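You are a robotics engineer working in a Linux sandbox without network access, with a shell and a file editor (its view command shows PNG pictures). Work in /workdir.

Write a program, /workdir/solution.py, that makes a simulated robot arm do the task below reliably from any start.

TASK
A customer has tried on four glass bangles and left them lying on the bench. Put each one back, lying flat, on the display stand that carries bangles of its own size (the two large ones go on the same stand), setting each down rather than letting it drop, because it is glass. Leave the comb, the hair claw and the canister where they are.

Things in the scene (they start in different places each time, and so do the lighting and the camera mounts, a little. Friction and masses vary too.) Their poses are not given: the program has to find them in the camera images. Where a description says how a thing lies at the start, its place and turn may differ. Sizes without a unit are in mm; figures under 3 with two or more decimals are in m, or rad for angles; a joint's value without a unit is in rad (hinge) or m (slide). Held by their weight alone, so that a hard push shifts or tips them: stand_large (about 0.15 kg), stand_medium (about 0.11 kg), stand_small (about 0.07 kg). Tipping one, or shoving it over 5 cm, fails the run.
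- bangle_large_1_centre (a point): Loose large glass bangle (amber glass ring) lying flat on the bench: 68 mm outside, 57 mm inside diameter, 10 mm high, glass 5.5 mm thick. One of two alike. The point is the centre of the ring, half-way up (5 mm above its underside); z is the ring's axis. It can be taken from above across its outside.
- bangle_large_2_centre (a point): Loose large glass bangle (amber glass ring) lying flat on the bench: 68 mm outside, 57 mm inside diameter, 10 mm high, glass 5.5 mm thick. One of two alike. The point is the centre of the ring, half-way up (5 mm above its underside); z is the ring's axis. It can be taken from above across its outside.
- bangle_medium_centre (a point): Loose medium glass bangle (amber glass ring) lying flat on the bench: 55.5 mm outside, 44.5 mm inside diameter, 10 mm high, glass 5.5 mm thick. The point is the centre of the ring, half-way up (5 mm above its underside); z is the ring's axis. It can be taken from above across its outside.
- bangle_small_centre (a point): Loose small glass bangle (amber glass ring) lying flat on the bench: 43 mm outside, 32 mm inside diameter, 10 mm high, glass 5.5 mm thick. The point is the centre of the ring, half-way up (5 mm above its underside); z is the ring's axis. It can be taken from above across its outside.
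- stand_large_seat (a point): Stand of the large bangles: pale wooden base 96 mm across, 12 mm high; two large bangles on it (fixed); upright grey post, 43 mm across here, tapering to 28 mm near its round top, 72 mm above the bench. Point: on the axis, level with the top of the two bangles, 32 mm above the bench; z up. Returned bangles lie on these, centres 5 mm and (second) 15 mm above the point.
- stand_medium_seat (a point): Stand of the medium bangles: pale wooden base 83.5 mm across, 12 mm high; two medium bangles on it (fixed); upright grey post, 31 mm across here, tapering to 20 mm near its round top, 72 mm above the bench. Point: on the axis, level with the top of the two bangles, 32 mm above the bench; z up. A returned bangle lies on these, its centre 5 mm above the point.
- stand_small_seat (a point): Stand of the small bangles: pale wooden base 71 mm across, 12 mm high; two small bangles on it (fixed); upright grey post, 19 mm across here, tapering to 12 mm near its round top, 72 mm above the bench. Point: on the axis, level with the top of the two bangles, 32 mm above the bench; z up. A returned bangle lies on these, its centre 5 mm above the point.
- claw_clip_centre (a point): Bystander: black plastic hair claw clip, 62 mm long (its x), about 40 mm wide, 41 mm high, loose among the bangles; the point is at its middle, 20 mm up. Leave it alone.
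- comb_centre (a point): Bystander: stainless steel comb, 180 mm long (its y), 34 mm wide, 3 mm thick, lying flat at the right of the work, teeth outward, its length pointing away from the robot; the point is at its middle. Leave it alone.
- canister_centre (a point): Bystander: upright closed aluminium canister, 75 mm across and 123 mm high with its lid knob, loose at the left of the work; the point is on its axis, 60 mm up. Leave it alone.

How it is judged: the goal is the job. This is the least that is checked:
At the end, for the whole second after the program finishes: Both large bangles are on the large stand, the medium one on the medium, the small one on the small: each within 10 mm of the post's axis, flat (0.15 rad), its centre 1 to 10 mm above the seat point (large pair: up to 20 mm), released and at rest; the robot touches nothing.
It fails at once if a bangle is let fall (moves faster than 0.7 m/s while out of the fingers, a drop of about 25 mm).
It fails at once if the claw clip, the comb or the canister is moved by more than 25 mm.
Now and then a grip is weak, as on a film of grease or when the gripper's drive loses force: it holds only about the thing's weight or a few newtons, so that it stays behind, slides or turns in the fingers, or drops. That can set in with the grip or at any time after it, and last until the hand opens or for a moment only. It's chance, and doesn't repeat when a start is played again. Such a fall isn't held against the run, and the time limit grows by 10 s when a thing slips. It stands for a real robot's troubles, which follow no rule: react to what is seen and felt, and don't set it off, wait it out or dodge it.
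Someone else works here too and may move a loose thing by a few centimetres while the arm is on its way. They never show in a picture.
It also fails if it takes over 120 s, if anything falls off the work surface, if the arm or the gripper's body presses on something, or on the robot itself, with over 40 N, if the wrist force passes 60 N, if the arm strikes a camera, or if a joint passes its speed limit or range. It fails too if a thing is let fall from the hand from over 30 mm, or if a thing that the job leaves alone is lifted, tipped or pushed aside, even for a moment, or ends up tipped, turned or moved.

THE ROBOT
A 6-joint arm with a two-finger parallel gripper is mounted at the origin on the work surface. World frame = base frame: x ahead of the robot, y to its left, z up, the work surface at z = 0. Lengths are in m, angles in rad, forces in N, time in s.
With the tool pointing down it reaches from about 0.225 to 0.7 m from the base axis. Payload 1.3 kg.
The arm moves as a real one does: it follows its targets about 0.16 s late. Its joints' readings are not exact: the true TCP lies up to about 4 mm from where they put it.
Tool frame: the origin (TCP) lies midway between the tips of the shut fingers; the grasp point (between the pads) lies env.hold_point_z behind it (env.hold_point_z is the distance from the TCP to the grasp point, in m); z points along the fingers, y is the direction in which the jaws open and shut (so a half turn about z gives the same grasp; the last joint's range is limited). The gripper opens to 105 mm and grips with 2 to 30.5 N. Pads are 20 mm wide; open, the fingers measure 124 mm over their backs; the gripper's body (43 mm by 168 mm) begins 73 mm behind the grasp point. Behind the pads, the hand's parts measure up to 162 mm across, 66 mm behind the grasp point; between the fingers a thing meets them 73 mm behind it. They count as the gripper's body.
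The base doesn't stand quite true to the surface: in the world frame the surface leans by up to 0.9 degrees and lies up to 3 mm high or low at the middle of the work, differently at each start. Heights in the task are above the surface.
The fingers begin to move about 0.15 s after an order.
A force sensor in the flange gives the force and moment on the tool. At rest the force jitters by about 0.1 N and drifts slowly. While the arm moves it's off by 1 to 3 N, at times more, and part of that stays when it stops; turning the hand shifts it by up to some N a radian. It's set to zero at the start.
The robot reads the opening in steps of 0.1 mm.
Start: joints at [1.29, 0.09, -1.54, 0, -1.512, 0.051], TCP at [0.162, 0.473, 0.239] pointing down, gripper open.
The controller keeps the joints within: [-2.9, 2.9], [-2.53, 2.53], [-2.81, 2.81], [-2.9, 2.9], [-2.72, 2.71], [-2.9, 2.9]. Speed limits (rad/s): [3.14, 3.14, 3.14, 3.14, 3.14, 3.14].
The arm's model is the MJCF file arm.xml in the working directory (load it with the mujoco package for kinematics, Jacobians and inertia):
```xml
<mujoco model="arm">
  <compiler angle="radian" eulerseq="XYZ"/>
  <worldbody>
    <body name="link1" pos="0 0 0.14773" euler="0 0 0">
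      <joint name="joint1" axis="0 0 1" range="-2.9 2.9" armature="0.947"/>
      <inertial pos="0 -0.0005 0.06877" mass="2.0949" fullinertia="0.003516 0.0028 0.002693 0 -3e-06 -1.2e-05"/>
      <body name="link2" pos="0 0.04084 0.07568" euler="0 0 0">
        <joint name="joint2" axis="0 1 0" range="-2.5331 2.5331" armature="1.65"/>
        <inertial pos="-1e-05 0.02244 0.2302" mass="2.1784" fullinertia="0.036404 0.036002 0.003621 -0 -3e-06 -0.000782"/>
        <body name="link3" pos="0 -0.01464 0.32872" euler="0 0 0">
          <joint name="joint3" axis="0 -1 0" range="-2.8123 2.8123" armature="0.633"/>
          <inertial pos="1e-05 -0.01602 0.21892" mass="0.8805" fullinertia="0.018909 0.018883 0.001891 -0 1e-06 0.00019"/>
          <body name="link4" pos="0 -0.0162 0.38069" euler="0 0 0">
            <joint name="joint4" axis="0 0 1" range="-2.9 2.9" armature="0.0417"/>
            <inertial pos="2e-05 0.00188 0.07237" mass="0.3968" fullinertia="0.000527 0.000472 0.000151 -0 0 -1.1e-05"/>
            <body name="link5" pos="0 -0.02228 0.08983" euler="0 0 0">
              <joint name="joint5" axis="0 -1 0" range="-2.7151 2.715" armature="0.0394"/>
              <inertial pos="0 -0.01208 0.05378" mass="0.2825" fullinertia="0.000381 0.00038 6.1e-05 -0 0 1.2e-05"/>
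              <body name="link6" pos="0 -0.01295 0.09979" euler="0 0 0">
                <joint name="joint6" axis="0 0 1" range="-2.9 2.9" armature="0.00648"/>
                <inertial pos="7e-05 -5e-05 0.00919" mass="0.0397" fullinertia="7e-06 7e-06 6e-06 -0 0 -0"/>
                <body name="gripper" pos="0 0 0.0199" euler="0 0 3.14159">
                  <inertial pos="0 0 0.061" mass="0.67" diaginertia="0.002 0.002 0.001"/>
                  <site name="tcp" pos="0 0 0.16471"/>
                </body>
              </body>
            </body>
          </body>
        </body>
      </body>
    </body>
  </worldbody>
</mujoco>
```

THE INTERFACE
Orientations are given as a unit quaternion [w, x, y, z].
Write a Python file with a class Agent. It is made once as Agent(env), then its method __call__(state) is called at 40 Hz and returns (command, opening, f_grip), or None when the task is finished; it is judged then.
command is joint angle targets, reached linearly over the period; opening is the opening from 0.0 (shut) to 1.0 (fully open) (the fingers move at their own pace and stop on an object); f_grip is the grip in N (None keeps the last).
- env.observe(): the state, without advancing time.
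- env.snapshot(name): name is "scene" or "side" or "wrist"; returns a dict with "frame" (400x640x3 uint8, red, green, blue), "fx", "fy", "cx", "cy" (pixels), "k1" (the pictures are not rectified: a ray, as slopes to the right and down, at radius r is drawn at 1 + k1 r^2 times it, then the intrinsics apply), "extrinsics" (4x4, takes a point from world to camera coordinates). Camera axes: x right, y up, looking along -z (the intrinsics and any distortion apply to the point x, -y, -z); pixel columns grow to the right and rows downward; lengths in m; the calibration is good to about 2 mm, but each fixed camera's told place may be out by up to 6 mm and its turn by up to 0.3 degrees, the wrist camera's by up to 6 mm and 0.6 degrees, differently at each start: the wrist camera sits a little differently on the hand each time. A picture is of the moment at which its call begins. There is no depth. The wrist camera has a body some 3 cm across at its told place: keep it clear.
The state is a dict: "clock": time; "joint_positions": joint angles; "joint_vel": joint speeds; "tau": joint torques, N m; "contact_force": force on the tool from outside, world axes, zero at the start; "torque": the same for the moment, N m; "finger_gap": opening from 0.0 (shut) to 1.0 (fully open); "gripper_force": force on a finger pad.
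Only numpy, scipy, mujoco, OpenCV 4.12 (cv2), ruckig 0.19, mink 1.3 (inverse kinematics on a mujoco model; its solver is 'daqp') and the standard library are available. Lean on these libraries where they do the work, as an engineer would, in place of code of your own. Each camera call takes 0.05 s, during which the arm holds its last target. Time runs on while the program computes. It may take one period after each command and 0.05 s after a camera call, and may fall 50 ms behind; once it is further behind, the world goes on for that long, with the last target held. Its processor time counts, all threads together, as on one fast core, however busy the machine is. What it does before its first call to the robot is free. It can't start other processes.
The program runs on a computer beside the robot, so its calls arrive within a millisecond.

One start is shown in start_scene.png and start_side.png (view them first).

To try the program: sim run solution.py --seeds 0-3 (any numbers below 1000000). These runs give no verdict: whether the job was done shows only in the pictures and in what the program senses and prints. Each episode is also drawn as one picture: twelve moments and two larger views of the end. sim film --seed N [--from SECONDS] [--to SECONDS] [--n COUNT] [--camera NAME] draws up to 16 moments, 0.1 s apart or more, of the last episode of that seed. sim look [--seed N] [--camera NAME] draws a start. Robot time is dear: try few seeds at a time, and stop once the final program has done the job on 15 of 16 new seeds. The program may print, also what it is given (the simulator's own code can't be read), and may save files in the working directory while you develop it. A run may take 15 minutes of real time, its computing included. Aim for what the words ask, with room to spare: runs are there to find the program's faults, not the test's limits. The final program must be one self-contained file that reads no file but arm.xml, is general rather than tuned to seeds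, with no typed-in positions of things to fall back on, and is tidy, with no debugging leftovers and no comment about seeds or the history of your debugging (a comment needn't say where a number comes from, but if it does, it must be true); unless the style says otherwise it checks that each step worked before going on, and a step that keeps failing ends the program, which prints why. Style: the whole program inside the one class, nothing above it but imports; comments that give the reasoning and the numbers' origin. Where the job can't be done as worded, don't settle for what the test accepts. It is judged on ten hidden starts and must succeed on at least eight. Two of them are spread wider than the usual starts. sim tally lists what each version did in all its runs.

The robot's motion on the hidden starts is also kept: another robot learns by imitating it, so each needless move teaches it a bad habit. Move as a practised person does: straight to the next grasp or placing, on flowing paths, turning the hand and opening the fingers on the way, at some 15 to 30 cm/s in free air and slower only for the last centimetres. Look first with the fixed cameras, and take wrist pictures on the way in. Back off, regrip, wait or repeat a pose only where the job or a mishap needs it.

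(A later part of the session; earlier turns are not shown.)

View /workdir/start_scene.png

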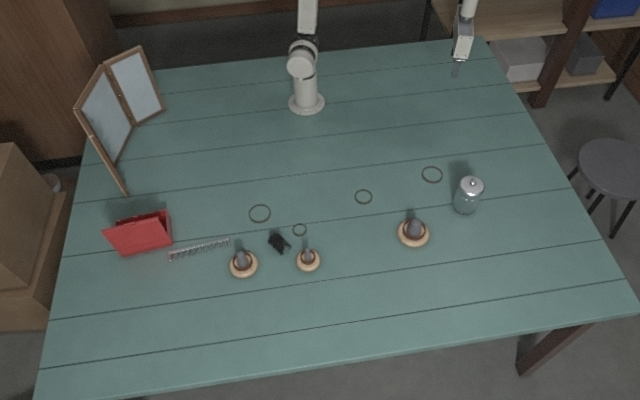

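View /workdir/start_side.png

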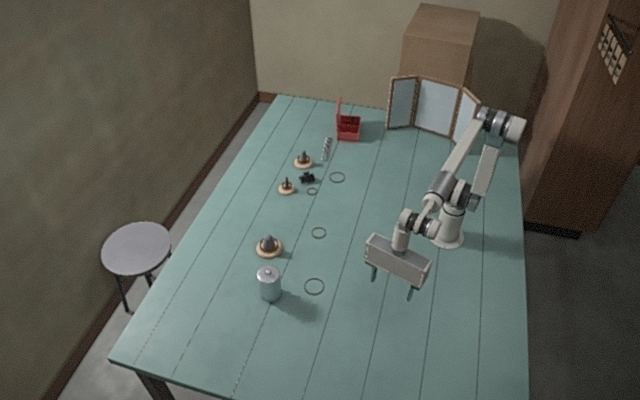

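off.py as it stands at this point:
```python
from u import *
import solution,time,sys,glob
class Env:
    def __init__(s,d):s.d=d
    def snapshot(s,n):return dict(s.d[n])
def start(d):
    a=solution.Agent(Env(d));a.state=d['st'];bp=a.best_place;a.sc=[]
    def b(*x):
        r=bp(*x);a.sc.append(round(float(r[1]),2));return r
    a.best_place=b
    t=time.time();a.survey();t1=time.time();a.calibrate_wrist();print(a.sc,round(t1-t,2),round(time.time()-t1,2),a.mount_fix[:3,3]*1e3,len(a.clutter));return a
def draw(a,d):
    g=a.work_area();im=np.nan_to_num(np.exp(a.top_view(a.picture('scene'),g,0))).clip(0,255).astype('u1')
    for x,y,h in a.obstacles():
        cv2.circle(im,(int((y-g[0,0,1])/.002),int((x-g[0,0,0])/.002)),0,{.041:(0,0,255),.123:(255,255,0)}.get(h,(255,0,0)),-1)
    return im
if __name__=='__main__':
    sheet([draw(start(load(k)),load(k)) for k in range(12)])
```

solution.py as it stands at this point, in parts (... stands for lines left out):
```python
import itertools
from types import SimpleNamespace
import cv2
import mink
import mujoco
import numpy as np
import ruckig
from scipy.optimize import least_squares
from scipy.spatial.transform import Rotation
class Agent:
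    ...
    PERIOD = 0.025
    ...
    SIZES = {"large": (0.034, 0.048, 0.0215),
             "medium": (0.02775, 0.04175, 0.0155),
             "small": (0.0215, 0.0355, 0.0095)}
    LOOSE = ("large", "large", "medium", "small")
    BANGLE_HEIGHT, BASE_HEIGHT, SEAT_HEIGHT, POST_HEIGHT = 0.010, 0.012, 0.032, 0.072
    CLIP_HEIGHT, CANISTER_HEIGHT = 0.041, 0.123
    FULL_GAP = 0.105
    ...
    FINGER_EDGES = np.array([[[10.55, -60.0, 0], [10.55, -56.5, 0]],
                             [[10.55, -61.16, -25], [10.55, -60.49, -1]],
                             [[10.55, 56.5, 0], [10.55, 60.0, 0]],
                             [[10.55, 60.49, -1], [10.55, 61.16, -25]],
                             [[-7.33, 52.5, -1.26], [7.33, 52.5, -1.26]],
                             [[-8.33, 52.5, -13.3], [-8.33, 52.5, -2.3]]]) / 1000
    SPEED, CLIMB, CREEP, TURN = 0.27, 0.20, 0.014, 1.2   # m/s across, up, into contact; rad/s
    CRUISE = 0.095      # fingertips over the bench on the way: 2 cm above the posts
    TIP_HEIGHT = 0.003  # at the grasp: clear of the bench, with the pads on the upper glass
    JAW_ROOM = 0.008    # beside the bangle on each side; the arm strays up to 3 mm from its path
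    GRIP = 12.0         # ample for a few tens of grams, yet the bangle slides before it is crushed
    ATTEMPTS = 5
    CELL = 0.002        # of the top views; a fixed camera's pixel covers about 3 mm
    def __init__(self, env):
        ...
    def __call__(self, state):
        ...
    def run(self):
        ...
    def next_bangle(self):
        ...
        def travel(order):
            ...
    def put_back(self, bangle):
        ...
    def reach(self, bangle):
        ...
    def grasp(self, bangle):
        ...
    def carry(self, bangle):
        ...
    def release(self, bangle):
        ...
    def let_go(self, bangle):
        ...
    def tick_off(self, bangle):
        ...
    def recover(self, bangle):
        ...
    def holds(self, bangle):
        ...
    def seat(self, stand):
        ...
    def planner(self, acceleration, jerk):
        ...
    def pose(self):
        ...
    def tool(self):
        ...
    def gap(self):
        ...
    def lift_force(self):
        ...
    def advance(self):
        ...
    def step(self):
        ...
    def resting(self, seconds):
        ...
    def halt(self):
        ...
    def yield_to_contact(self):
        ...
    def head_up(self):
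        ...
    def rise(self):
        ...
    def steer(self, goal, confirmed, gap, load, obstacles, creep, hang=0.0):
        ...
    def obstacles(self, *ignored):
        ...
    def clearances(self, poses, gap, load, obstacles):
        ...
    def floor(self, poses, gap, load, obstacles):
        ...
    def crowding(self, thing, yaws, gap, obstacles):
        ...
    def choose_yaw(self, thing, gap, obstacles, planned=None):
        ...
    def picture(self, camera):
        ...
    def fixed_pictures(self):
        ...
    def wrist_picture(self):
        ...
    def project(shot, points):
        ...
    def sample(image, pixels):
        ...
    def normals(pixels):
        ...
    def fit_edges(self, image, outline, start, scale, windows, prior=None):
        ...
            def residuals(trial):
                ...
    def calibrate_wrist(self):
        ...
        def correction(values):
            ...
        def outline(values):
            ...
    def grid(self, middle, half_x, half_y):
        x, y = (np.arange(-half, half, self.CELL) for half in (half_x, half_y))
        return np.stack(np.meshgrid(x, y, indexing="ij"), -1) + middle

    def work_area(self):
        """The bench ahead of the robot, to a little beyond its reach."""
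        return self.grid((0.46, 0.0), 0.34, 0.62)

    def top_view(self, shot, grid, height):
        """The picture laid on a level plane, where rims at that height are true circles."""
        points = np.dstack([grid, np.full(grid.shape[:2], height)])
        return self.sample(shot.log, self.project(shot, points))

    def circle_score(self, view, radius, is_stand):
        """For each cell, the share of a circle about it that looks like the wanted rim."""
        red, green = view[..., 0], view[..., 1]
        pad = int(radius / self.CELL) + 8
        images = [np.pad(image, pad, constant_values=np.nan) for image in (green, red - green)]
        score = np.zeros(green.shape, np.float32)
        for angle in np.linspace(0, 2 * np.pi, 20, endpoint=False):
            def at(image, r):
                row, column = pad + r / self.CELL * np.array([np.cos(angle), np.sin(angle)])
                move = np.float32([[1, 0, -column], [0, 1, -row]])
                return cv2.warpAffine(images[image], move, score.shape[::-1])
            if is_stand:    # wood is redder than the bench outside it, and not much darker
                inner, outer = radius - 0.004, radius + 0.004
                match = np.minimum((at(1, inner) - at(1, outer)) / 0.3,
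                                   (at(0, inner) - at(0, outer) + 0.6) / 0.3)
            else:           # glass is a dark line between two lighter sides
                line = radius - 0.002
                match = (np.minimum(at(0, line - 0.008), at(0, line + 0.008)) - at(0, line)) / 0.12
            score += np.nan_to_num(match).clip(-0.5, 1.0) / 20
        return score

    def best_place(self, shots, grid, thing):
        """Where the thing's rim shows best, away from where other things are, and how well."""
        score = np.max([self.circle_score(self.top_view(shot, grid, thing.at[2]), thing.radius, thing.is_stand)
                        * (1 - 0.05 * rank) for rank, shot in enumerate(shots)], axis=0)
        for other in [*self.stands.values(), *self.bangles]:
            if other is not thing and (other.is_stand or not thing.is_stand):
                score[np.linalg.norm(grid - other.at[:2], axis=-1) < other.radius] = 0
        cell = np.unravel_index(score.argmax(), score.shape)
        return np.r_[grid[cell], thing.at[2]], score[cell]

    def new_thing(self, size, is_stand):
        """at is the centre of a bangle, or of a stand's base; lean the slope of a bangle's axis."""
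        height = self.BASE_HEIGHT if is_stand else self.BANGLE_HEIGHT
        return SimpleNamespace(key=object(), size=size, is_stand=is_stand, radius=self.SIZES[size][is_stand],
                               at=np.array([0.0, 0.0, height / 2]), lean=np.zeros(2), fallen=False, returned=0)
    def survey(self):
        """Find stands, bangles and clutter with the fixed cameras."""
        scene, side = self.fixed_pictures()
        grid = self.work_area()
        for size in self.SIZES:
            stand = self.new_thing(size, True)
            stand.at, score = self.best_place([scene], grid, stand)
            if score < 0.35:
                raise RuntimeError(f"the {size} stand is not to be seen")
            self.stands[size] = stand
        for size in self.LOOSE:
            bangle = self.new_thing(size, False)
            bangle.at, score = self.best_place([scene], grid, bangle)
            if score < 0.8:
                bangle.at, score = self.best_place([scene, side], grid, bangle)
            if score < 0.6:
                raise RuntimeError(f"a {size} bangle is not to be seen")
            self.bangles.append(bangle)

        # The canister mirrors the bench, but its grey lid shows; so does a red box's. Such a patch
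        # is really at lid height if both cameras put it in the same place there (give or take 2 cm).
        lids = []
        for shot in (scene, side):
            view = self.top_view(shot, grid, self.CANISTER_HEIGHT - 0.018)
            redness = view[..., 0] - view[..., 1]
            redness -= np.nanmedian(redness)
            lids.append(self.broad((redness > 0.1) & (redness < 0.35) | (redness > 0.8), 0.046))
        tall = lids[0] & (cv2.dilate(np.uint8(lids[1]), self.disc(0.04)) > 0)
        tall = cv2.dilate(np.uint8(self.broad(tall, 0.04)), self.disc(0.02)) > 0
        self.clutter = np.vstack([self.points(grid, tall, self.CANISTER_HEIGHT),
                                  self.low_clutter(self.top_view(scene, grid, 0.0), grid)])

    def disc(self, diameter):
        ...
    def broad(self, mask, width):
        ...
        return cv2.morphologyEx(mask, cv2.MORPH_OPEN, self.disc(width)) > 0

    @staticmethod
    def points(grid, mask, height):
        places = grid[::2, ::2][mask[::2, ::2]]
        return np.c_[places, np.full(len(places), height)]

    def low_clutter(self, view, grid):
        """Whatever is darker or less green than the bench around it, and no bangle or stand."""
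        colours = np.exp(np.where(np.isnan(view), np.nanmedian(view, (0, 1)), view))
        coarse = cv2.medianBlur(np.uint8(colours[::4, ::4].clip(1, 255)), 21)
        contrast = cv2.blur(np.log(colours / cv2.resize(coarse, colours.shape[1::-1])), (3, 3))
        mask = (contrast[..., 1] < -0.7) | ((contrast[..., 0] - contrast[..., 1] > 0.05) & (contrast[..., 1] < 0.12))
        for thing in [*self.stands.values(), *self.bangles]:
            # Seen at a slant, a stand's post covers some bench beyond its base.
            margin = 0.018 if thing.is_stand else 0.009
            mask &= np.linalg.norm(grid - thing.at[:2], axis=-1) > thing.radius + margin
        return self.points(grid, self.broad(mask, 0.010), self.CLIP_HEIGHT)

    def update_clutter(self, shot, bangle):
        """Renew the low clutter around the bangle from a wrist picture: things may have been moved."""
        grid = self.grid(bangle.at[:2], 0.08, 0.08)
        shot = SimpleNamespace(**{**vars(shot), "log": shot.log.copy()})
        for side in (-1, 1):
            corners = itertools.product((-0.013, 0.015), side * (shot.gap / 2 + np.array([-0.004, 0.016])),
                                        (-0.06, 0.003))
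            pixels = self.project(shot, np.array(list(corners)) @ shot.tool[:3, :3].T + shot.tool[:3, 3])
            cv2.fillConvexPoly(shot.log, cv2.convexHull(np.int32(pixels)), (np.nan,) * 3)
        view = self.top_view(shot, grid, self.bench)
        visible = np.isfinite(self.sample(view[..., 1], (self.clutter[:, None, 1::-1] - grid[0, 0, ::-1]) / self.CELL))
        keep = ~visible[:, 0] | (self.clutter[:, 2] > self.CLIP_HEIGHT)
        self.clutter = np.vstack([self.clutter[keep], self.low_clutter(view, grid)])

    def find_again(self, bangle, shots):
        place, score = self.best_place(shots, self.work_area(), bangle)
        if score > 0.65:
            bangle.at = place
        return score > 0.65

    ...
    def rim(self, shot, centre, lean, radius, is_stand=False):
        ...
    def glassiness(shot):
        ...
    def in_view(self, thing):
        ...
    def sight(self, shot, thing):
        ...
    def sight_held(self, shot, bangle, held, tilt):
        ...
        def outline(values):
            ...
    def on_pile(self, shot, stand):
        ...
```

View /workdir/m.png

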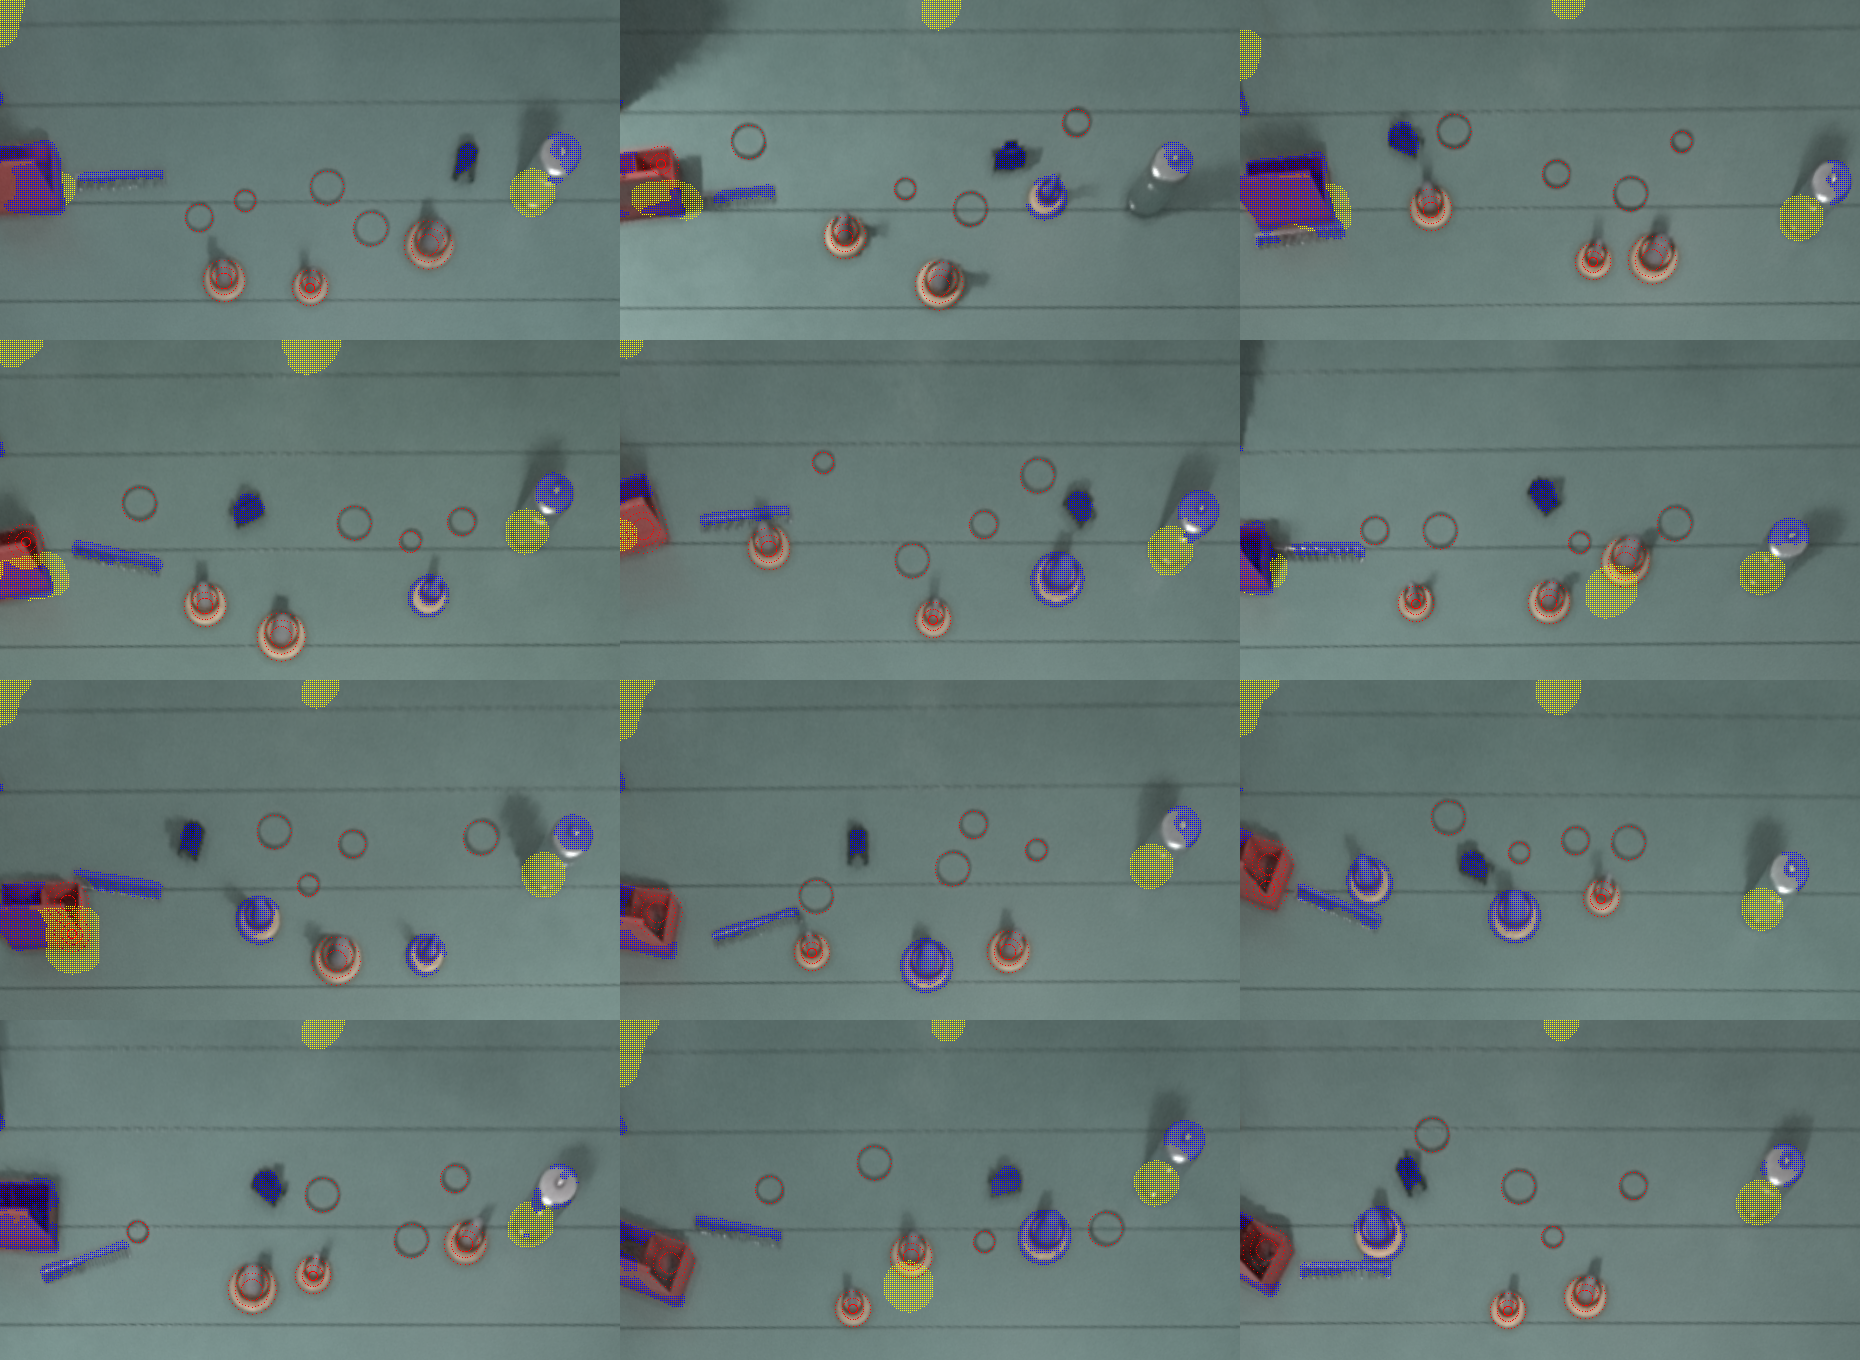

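```bash
cd /workdir; python -c "
from off import *
O=[]
for k in (1,5,9,10):
  a=solution.Agent(Env(load(k)));g=a.work_area()
  for n in('scene','side'):
    v=a.top_view(a.picture(n),g,.105);r=v[...,0]-v[...,1];r-=np.nanmedian(r)
    O+=[np.nan_to_num(np.exp(v)).clip(0,255).astype('u1')] if n=='side' else []
    O.append(cv2.applyColorMap(np.nan_to_num((r+.1)*255/1.1).clip(0,255).astype('u1'),cv2.COLORMAP_TURBO)[...,::-1].copy())
    O[-1][:10]=cv2.applyColorMap(np.linspace(0,255,620).astype('u1')[None],cv2.COLORMAP_TURBO)[...,::-1]
sheet(O)
"
```

View /workdir/m.png

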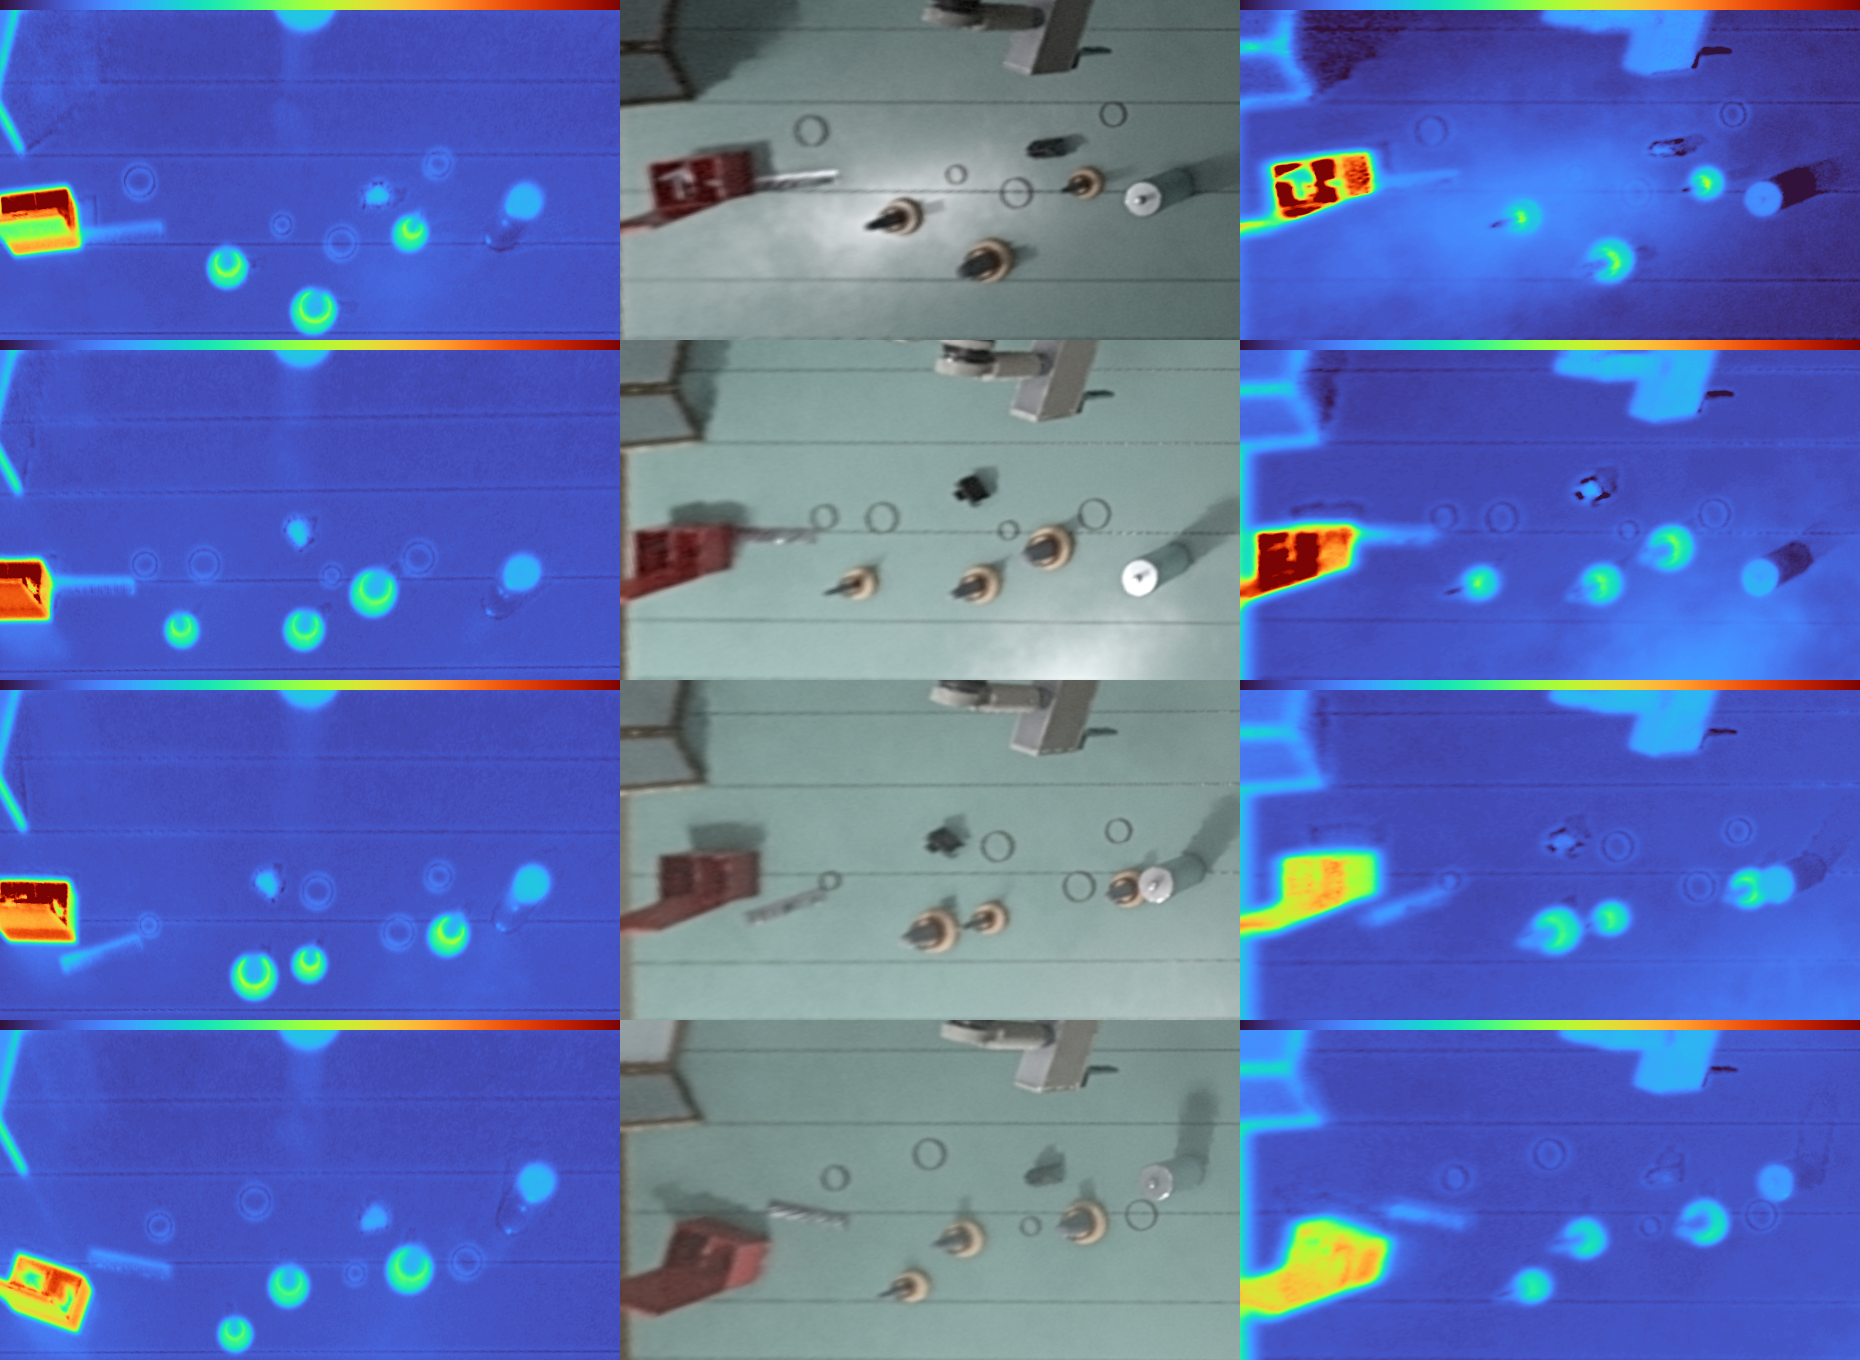

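```bash
cd /workdir; cat > ed.py <<'E'
def rep(a,b,new,f='solution.py'):
    s=open(f).read();i=s.index(a);j=s.index(b,i);open(f,'w').write(s[:i]+new+s[j:])
def sub(a,new,f='solution.py'):
    s=open(f).read();assert s.count(a)==1,(s.count(a),a);open(f,'w').write(s.replace(a,new))
E
python - <<'E'
from ed import *
rep('    def top_view(','    def best_place(','''    def top_view(self, shot, grid, height):
        """The picture laid on a level plane, where rims at that height are true circles.

        Returns log brightness and log redness, both zero for the usual bench and for cells outside
        the picture, and a mask of the cells inside it. Measured redness: grey things 0.2, the
        stands' wood 0.35 to 0.5, the red box mostly over 0.6.
        """
        view = self.sample(shot.log, self.project(shot, np.dstack([grid, np.full(grid.shape[:2], height)])))
        visible = np.isfinite(view[..., 1])
        layers = (view[..., 1], view[..., 0] - view[..., 1])
        usual = [np.median(layer[visible][::7]) if visible.any() else 0.0 for layer in layers]
        return *(np.nan_to_num(layer - level) for layer, level in zip(layers, usual)), visible

    def band_mean(self, image, inner, outer):
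        """For each cell, the image's mean between two circles about it."""
        reach = int(outer / self.CELL) + 1
        radius = self.CELL * np.hypot(*np.mgrid[-reach:reach + 1, -reach:reach + 1])
        kernel = (np.minimum(radius - inner, outer - radius) / self.CELL + 0.5).clip(0, 1)
        return cv2.filter2D(np.float32(image), -1, kernel / kernel.sum(), borderType=cv2.BORDER_CONSTANT)

    def rim_score(self, shot, grid, thing):
        """For each cell, how much a circle about it looks like the thing's rim, up to 1."""
        light, red, _ = self.top_view(shot, grid, thing.at[2])
        radius = thing.radius
        if thing.is_stand:      # pale wood inside, bench outside
            coloured = ((red + 0.3 * light.clip(0, None) - 0.15) / 0.2).clip(0, 1)
            wood = coloured * ((light + 0.75) / 0.25).clip(0, 1)
            return (self.band_mean(wood, radius - 0.007, radius - 0.001)
                    - self.band_mean(coloured, radius + 0.001, radius + 0.007))
        # Glass is a thin dark line with clear bench on both sides.
        line = (cv2.morphologyEx(light, cv2.MORPH_BLACKHAT, self.disc(0.018)) / 0.15 - 0.2).clip(0, 1)
        return (self.band_mean(line, radius - 0.003, radius - 0.001)
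                - self.band_mean(line, radius - 0.013, radius - 0.009) / 2
                - self.band_mean(line, radius + 0.005, radius + 0.009) / 2)

''')
sub('''np.max([self.circle_score(self.top_view(shot, grid, thing.at[2]), thing.radius, thing.is_stand)
                        * (1 - 0.05 * rank) for rank, shot in enumerate(shots)], axis=0)''','np.max([self.rim_score(shot, grid, thing) for shot in shots], axis=0)')
rep('        # The canister mirrors','    def disc(','''        # The canister's wall mirrors the bench, but its lid shows as a grey disc in both cameras,
        # in the same place give or take 2 cm.
        lids = []
        for shot in (scene, side):
            light, red, _ = self.top_view(shot, grid, self.CANISTER_HEIGHT - 0.018)
            grey = (red / 0.15).clip(0, 1) * (red < 0.3) * (light > -0.4)
            lids.append(self.band_mean(grey, 0.0, 0.034) - self.band_mean((red / 0.15).clip(0, 1), 0.044, 0.052))
        lid = lids[0] + 0.5 * cv2.dilate(lids[1], self.disc(0.04))
        canister = np.linalg.norm(grid - grid[np.unravel_index(lid.argmax(), lid.shape)], axis=-1) < 0.042
        light, red, _ = self.top_view(scene, grid, 0.0)
        box = self.broad(red > 0.55, 0.03)
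        self.clutter = np.vstack([self.points(grid, canister | box, self.CANISTER_HEIGHT),
                                  self.low_clutter(light, red * ~box, grid)])

''')
rep('    def low_clutter(','        for thing in [*self.stands','''    def low_clutter(self, light, red, grid):
        """Whatever is black or less green than the bench around it, and no bangle or stand."""
        # Glare also takes the green from the bench, but gradually: the local median follows it.
        coarse = cv2.medianBlur(np.uint8((red[::4, ::4] * 250 + 100).clip(0, 255)), 15)
        around = (cv2.resize(np.float32(coarse), red.shape[::-1]) - 100) / 250
        mask = (light < -0.8) | (cv2.blur(red, (3, 3)) - around > 0.05)
''')
rep('        view = self.top_view(shot, grid, self.bench)','    def find_again','''        light, red, visible = self.top_view(shot, grid, self.bench)
        cells = (self.clutter[:, None, 1::-1] - grid[0, 0, ::-1]) / self.CELL
        renewed = self.sample(np.float32(visible), cells)[:, 0] > 0.9
        keep = ~renewed | (self.clutter[:, 2] > self.CLIP_HEIGHT)
        self.clutter = np.vstack([self.clutter[keep], self.low_clutter(light, red, grid)])

''')
sub("im=np.nan_to_num(np.exp(a.top_view(a.picture('scene'),g,0))).clip(0,255).astype('u1')","s=a.picture('scene');im=a.sample(s.frame,a.project(s,np.dstack([g,g[...,0]*0])))",'off.py')
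E
cat >> off.py <<'E'
    for k in range(12):
        d=load(k);import io,contextlib
        with contextlib.redirect_stdout(io.StringIO()):a=start(d)
        g=a.work_area();s=a.picture('scene');o=[]
        for t in a.stands.values():
            sc=a.rim_score(s,g,t);o.append([round(float(sc[np.linalg.norm(g-u.at[:2],axis=-1)<.02].max()),2) for u in a.stands.values()])
            for u in a.stands.values():sc[np.linalg.norm(g-u.at[:2],axis=-1)<.04]=0
            o.append(round(float(sc.max()),2))
        for n in('scene','side'):
          s=a.picture(n)
          for t in a.bangles[1:]:
            sc=a.rim_score(s,g,t);own=sc[np.linalg.norm(g-t.at[:2],axis=-1)<.025].max()
            for u in [*a.stands.values()]+[b for b in a.bangles if b.size==t.size]:sc[np.linalg.norm(g-u.at[:2],axis=-1)<u.radius]=0
            o.append((round(float(own),2),round(float(sc.max()),2)))
        print(*o)
E
python off.py
```

View /workdir/m.png

```text
[0.55, 0.57, 0.58, 0.99, 0.97, 0.96, 0.92] 0.71 0.02 [ 2.2716 -2.3043  1.6023] 2601
[0.58, 0.57, 0.53, 0.99, 0.95, 0.96, 1.0] 0.68 0.03 [-3.9718 -1.1873  1.2291] 2411
[0.6, 0.58, 0.65, 0.98, 0.96, 0.99, 0.98] 0.66 0.02 [ 0.84   -2.7669 -1.0005] 3455
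[0.68, 0.65, 0.62, 1.0, 1.0, 0.99, 0.97] 0.66 0.02 [0.088  0.9176 3.4918] 2445
[0.53, 0.55, 0.6, 0.98, 0.98, 0.99, 0.99] 0.61 0.02 [ 0.269   3.7997 -3.3897] 2321
[0.48, 0.53, 0.55, 0.98, 0.97, 0.99, 0.93] 0.7 0.03 [ 1.4638  5.7458 -0.4466] 2136
[0.56, 0.55, 0.56, 0.99, 0.98, 0.99, 0.93] 0.64 0.02 [ 1.599  -0.002   4.8804] 3450
[0.63, 0.62, 0.61, 0.97, 0.95, 0.99, 1.0] 0.81 0.05 [-2.1657  1.0566  2.1414] 2569
[0.57, 0.57, 0.58, 0.99, 0.97, 0.99, 0.99] 0.9 0.04 [-2.0932 -0.6341  1.734 ] 2435
[0.59, 0.5, 0.55, 0.99, 0.96, 0.99, 0.96] 0.87 0.04 [2.0467 0.3677 2.4489] 2798
[0.52, 0.52, 0.57, 0.99, 0.96, 0.99, 0.97] 0.66 0.04 [-3.3119 -1.5645 -2.7949] 2695
[0.61, 0.69, 0.72, 0.99, 0.97, 0.99, 0.96] 0.9 0.04 [ 0.4671 -3.0264 -2.424 ] 2399
[0.55, 0.28, 0.19] 0.14 [0.44, 0.57, 0.27] 0.18 [0.28, 0.48, 0.58] 0.26 (0.97, 0.28) (0.96, 0.32) (0.92, 0.33) (0.94, 0.32) (0.78, 0.49) (0.73, 0.47)
[0.58, 0.28, 0.19] 0.08 [0.46, 0.57, 0.26] 0.1 [0.23, 0.46, 0.53] 0.13 (0.95, 0.31) (0.96, 0.38) (1.0, 0.48) (0.92, 0.33) (0.96, 0.35) (0.97, 0.48)
[0.6, 0.29, 0.2] 0.15 [0.43, 0.58, 0.29] 0.19 [0.27, 0.49, 0.65] 0.22 (0.96, 0.3) (0.99, 0.32) (0.98, 0.32) (0.94, 0.36) (0.97, 0.37) (0.97, 0.47)
[0.68, 0.3, 0.21] 0.17 [0.45, 0.65, 0.29] 0.15 [0.27, 0.47, 0.62] 0.16 (1.0, 0.29) (0.99, 0.34) (0.97, 0.34) (0.78, 0.31) (0.98, 0.34) (0.93, 0.57)
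[0.53, 0.27, 0.2] 0.29 [0.46, 0.55, 0.27] 0.25 [0.29, 0.45, 0.6] 0.27 (0.98, 0.3) (0.99, 0.4) (0.99, 0.33) (0.87, 0.31) (0.9, 0.34) (0.87, 0.36)
[0.48, 0.27, 0.19] 0.11 [0.45, 0.53, 0.27] 0.13 [0.28, 0.5, 0.55] 0.15 (0.97, 0.35) (0.99, 0.32) (0.93, 0.36) (0.88, 0.33) (0.65, 0.34) (0.9, 0.38)
[0.56, 0.27, 0.21] 0.11 [0.48, 0.55, 0.28] 0.14 [0.28, 0.48, 0.56] 0.19 (0.98, 0.34) (0.99, 0.35) (0.93, 0.34) (0.98, 0.36) (0.98, 0.56) (0.87, 0.39)
[0.63, 0.3, 0.2] 0.12 [0.46, 0.62, 0.28] 0.15 [0.26, 0.46, 0.61] 0.24 (0.95, 0.3) (0.99, 0.38) (1.0, 0.44) (0.69, 0.32) (0.96, 0.37) (0.96, 0.42)
[0.57, 0.28, 0.2] 0.14 [0.49, 0.57, 0.27] 0.17 [0.29, 0.46, 0.58] 0.21 (0.97, 0.25) (0.99, 0.41) (0.99, 0.43) (0.69, 0.34) (0.91, 0.36) (0.8, 0.37)
[0.59, 0.25, 0.19] 0.17 [0.48, 0.5, 0.26] 0.22 [0.28, 0.43, 0.55] 0.34 (0.96, 0.31) (0.99, 0.38) (0.96, 0.49) (0.96, 0.32) (0.95, 0.36) (0.71, 0.38)
[0.52, 0.26, 0.2] 0.08 [0.45, 0.52, 0.27] 0.1 [0.29, 0.48, 0.57] 0.15 (0.96, 0.3) (0.99, 0.32) (0.97, 0.43) (0.94, 0.34) (0.69, 0.36) (0.77, 0.39)
[0.61, 0.3, 0.22] 0.13 [0.39, 0.69, 0.31] 0.15 [0.25, 0.43, 0.72] 0.21 (0.97, 0.35) (0.99, 0.4) (0.96, 0.48) (0.75, 0.33) (0.95, 0.34) (0.85, 0.4)
```

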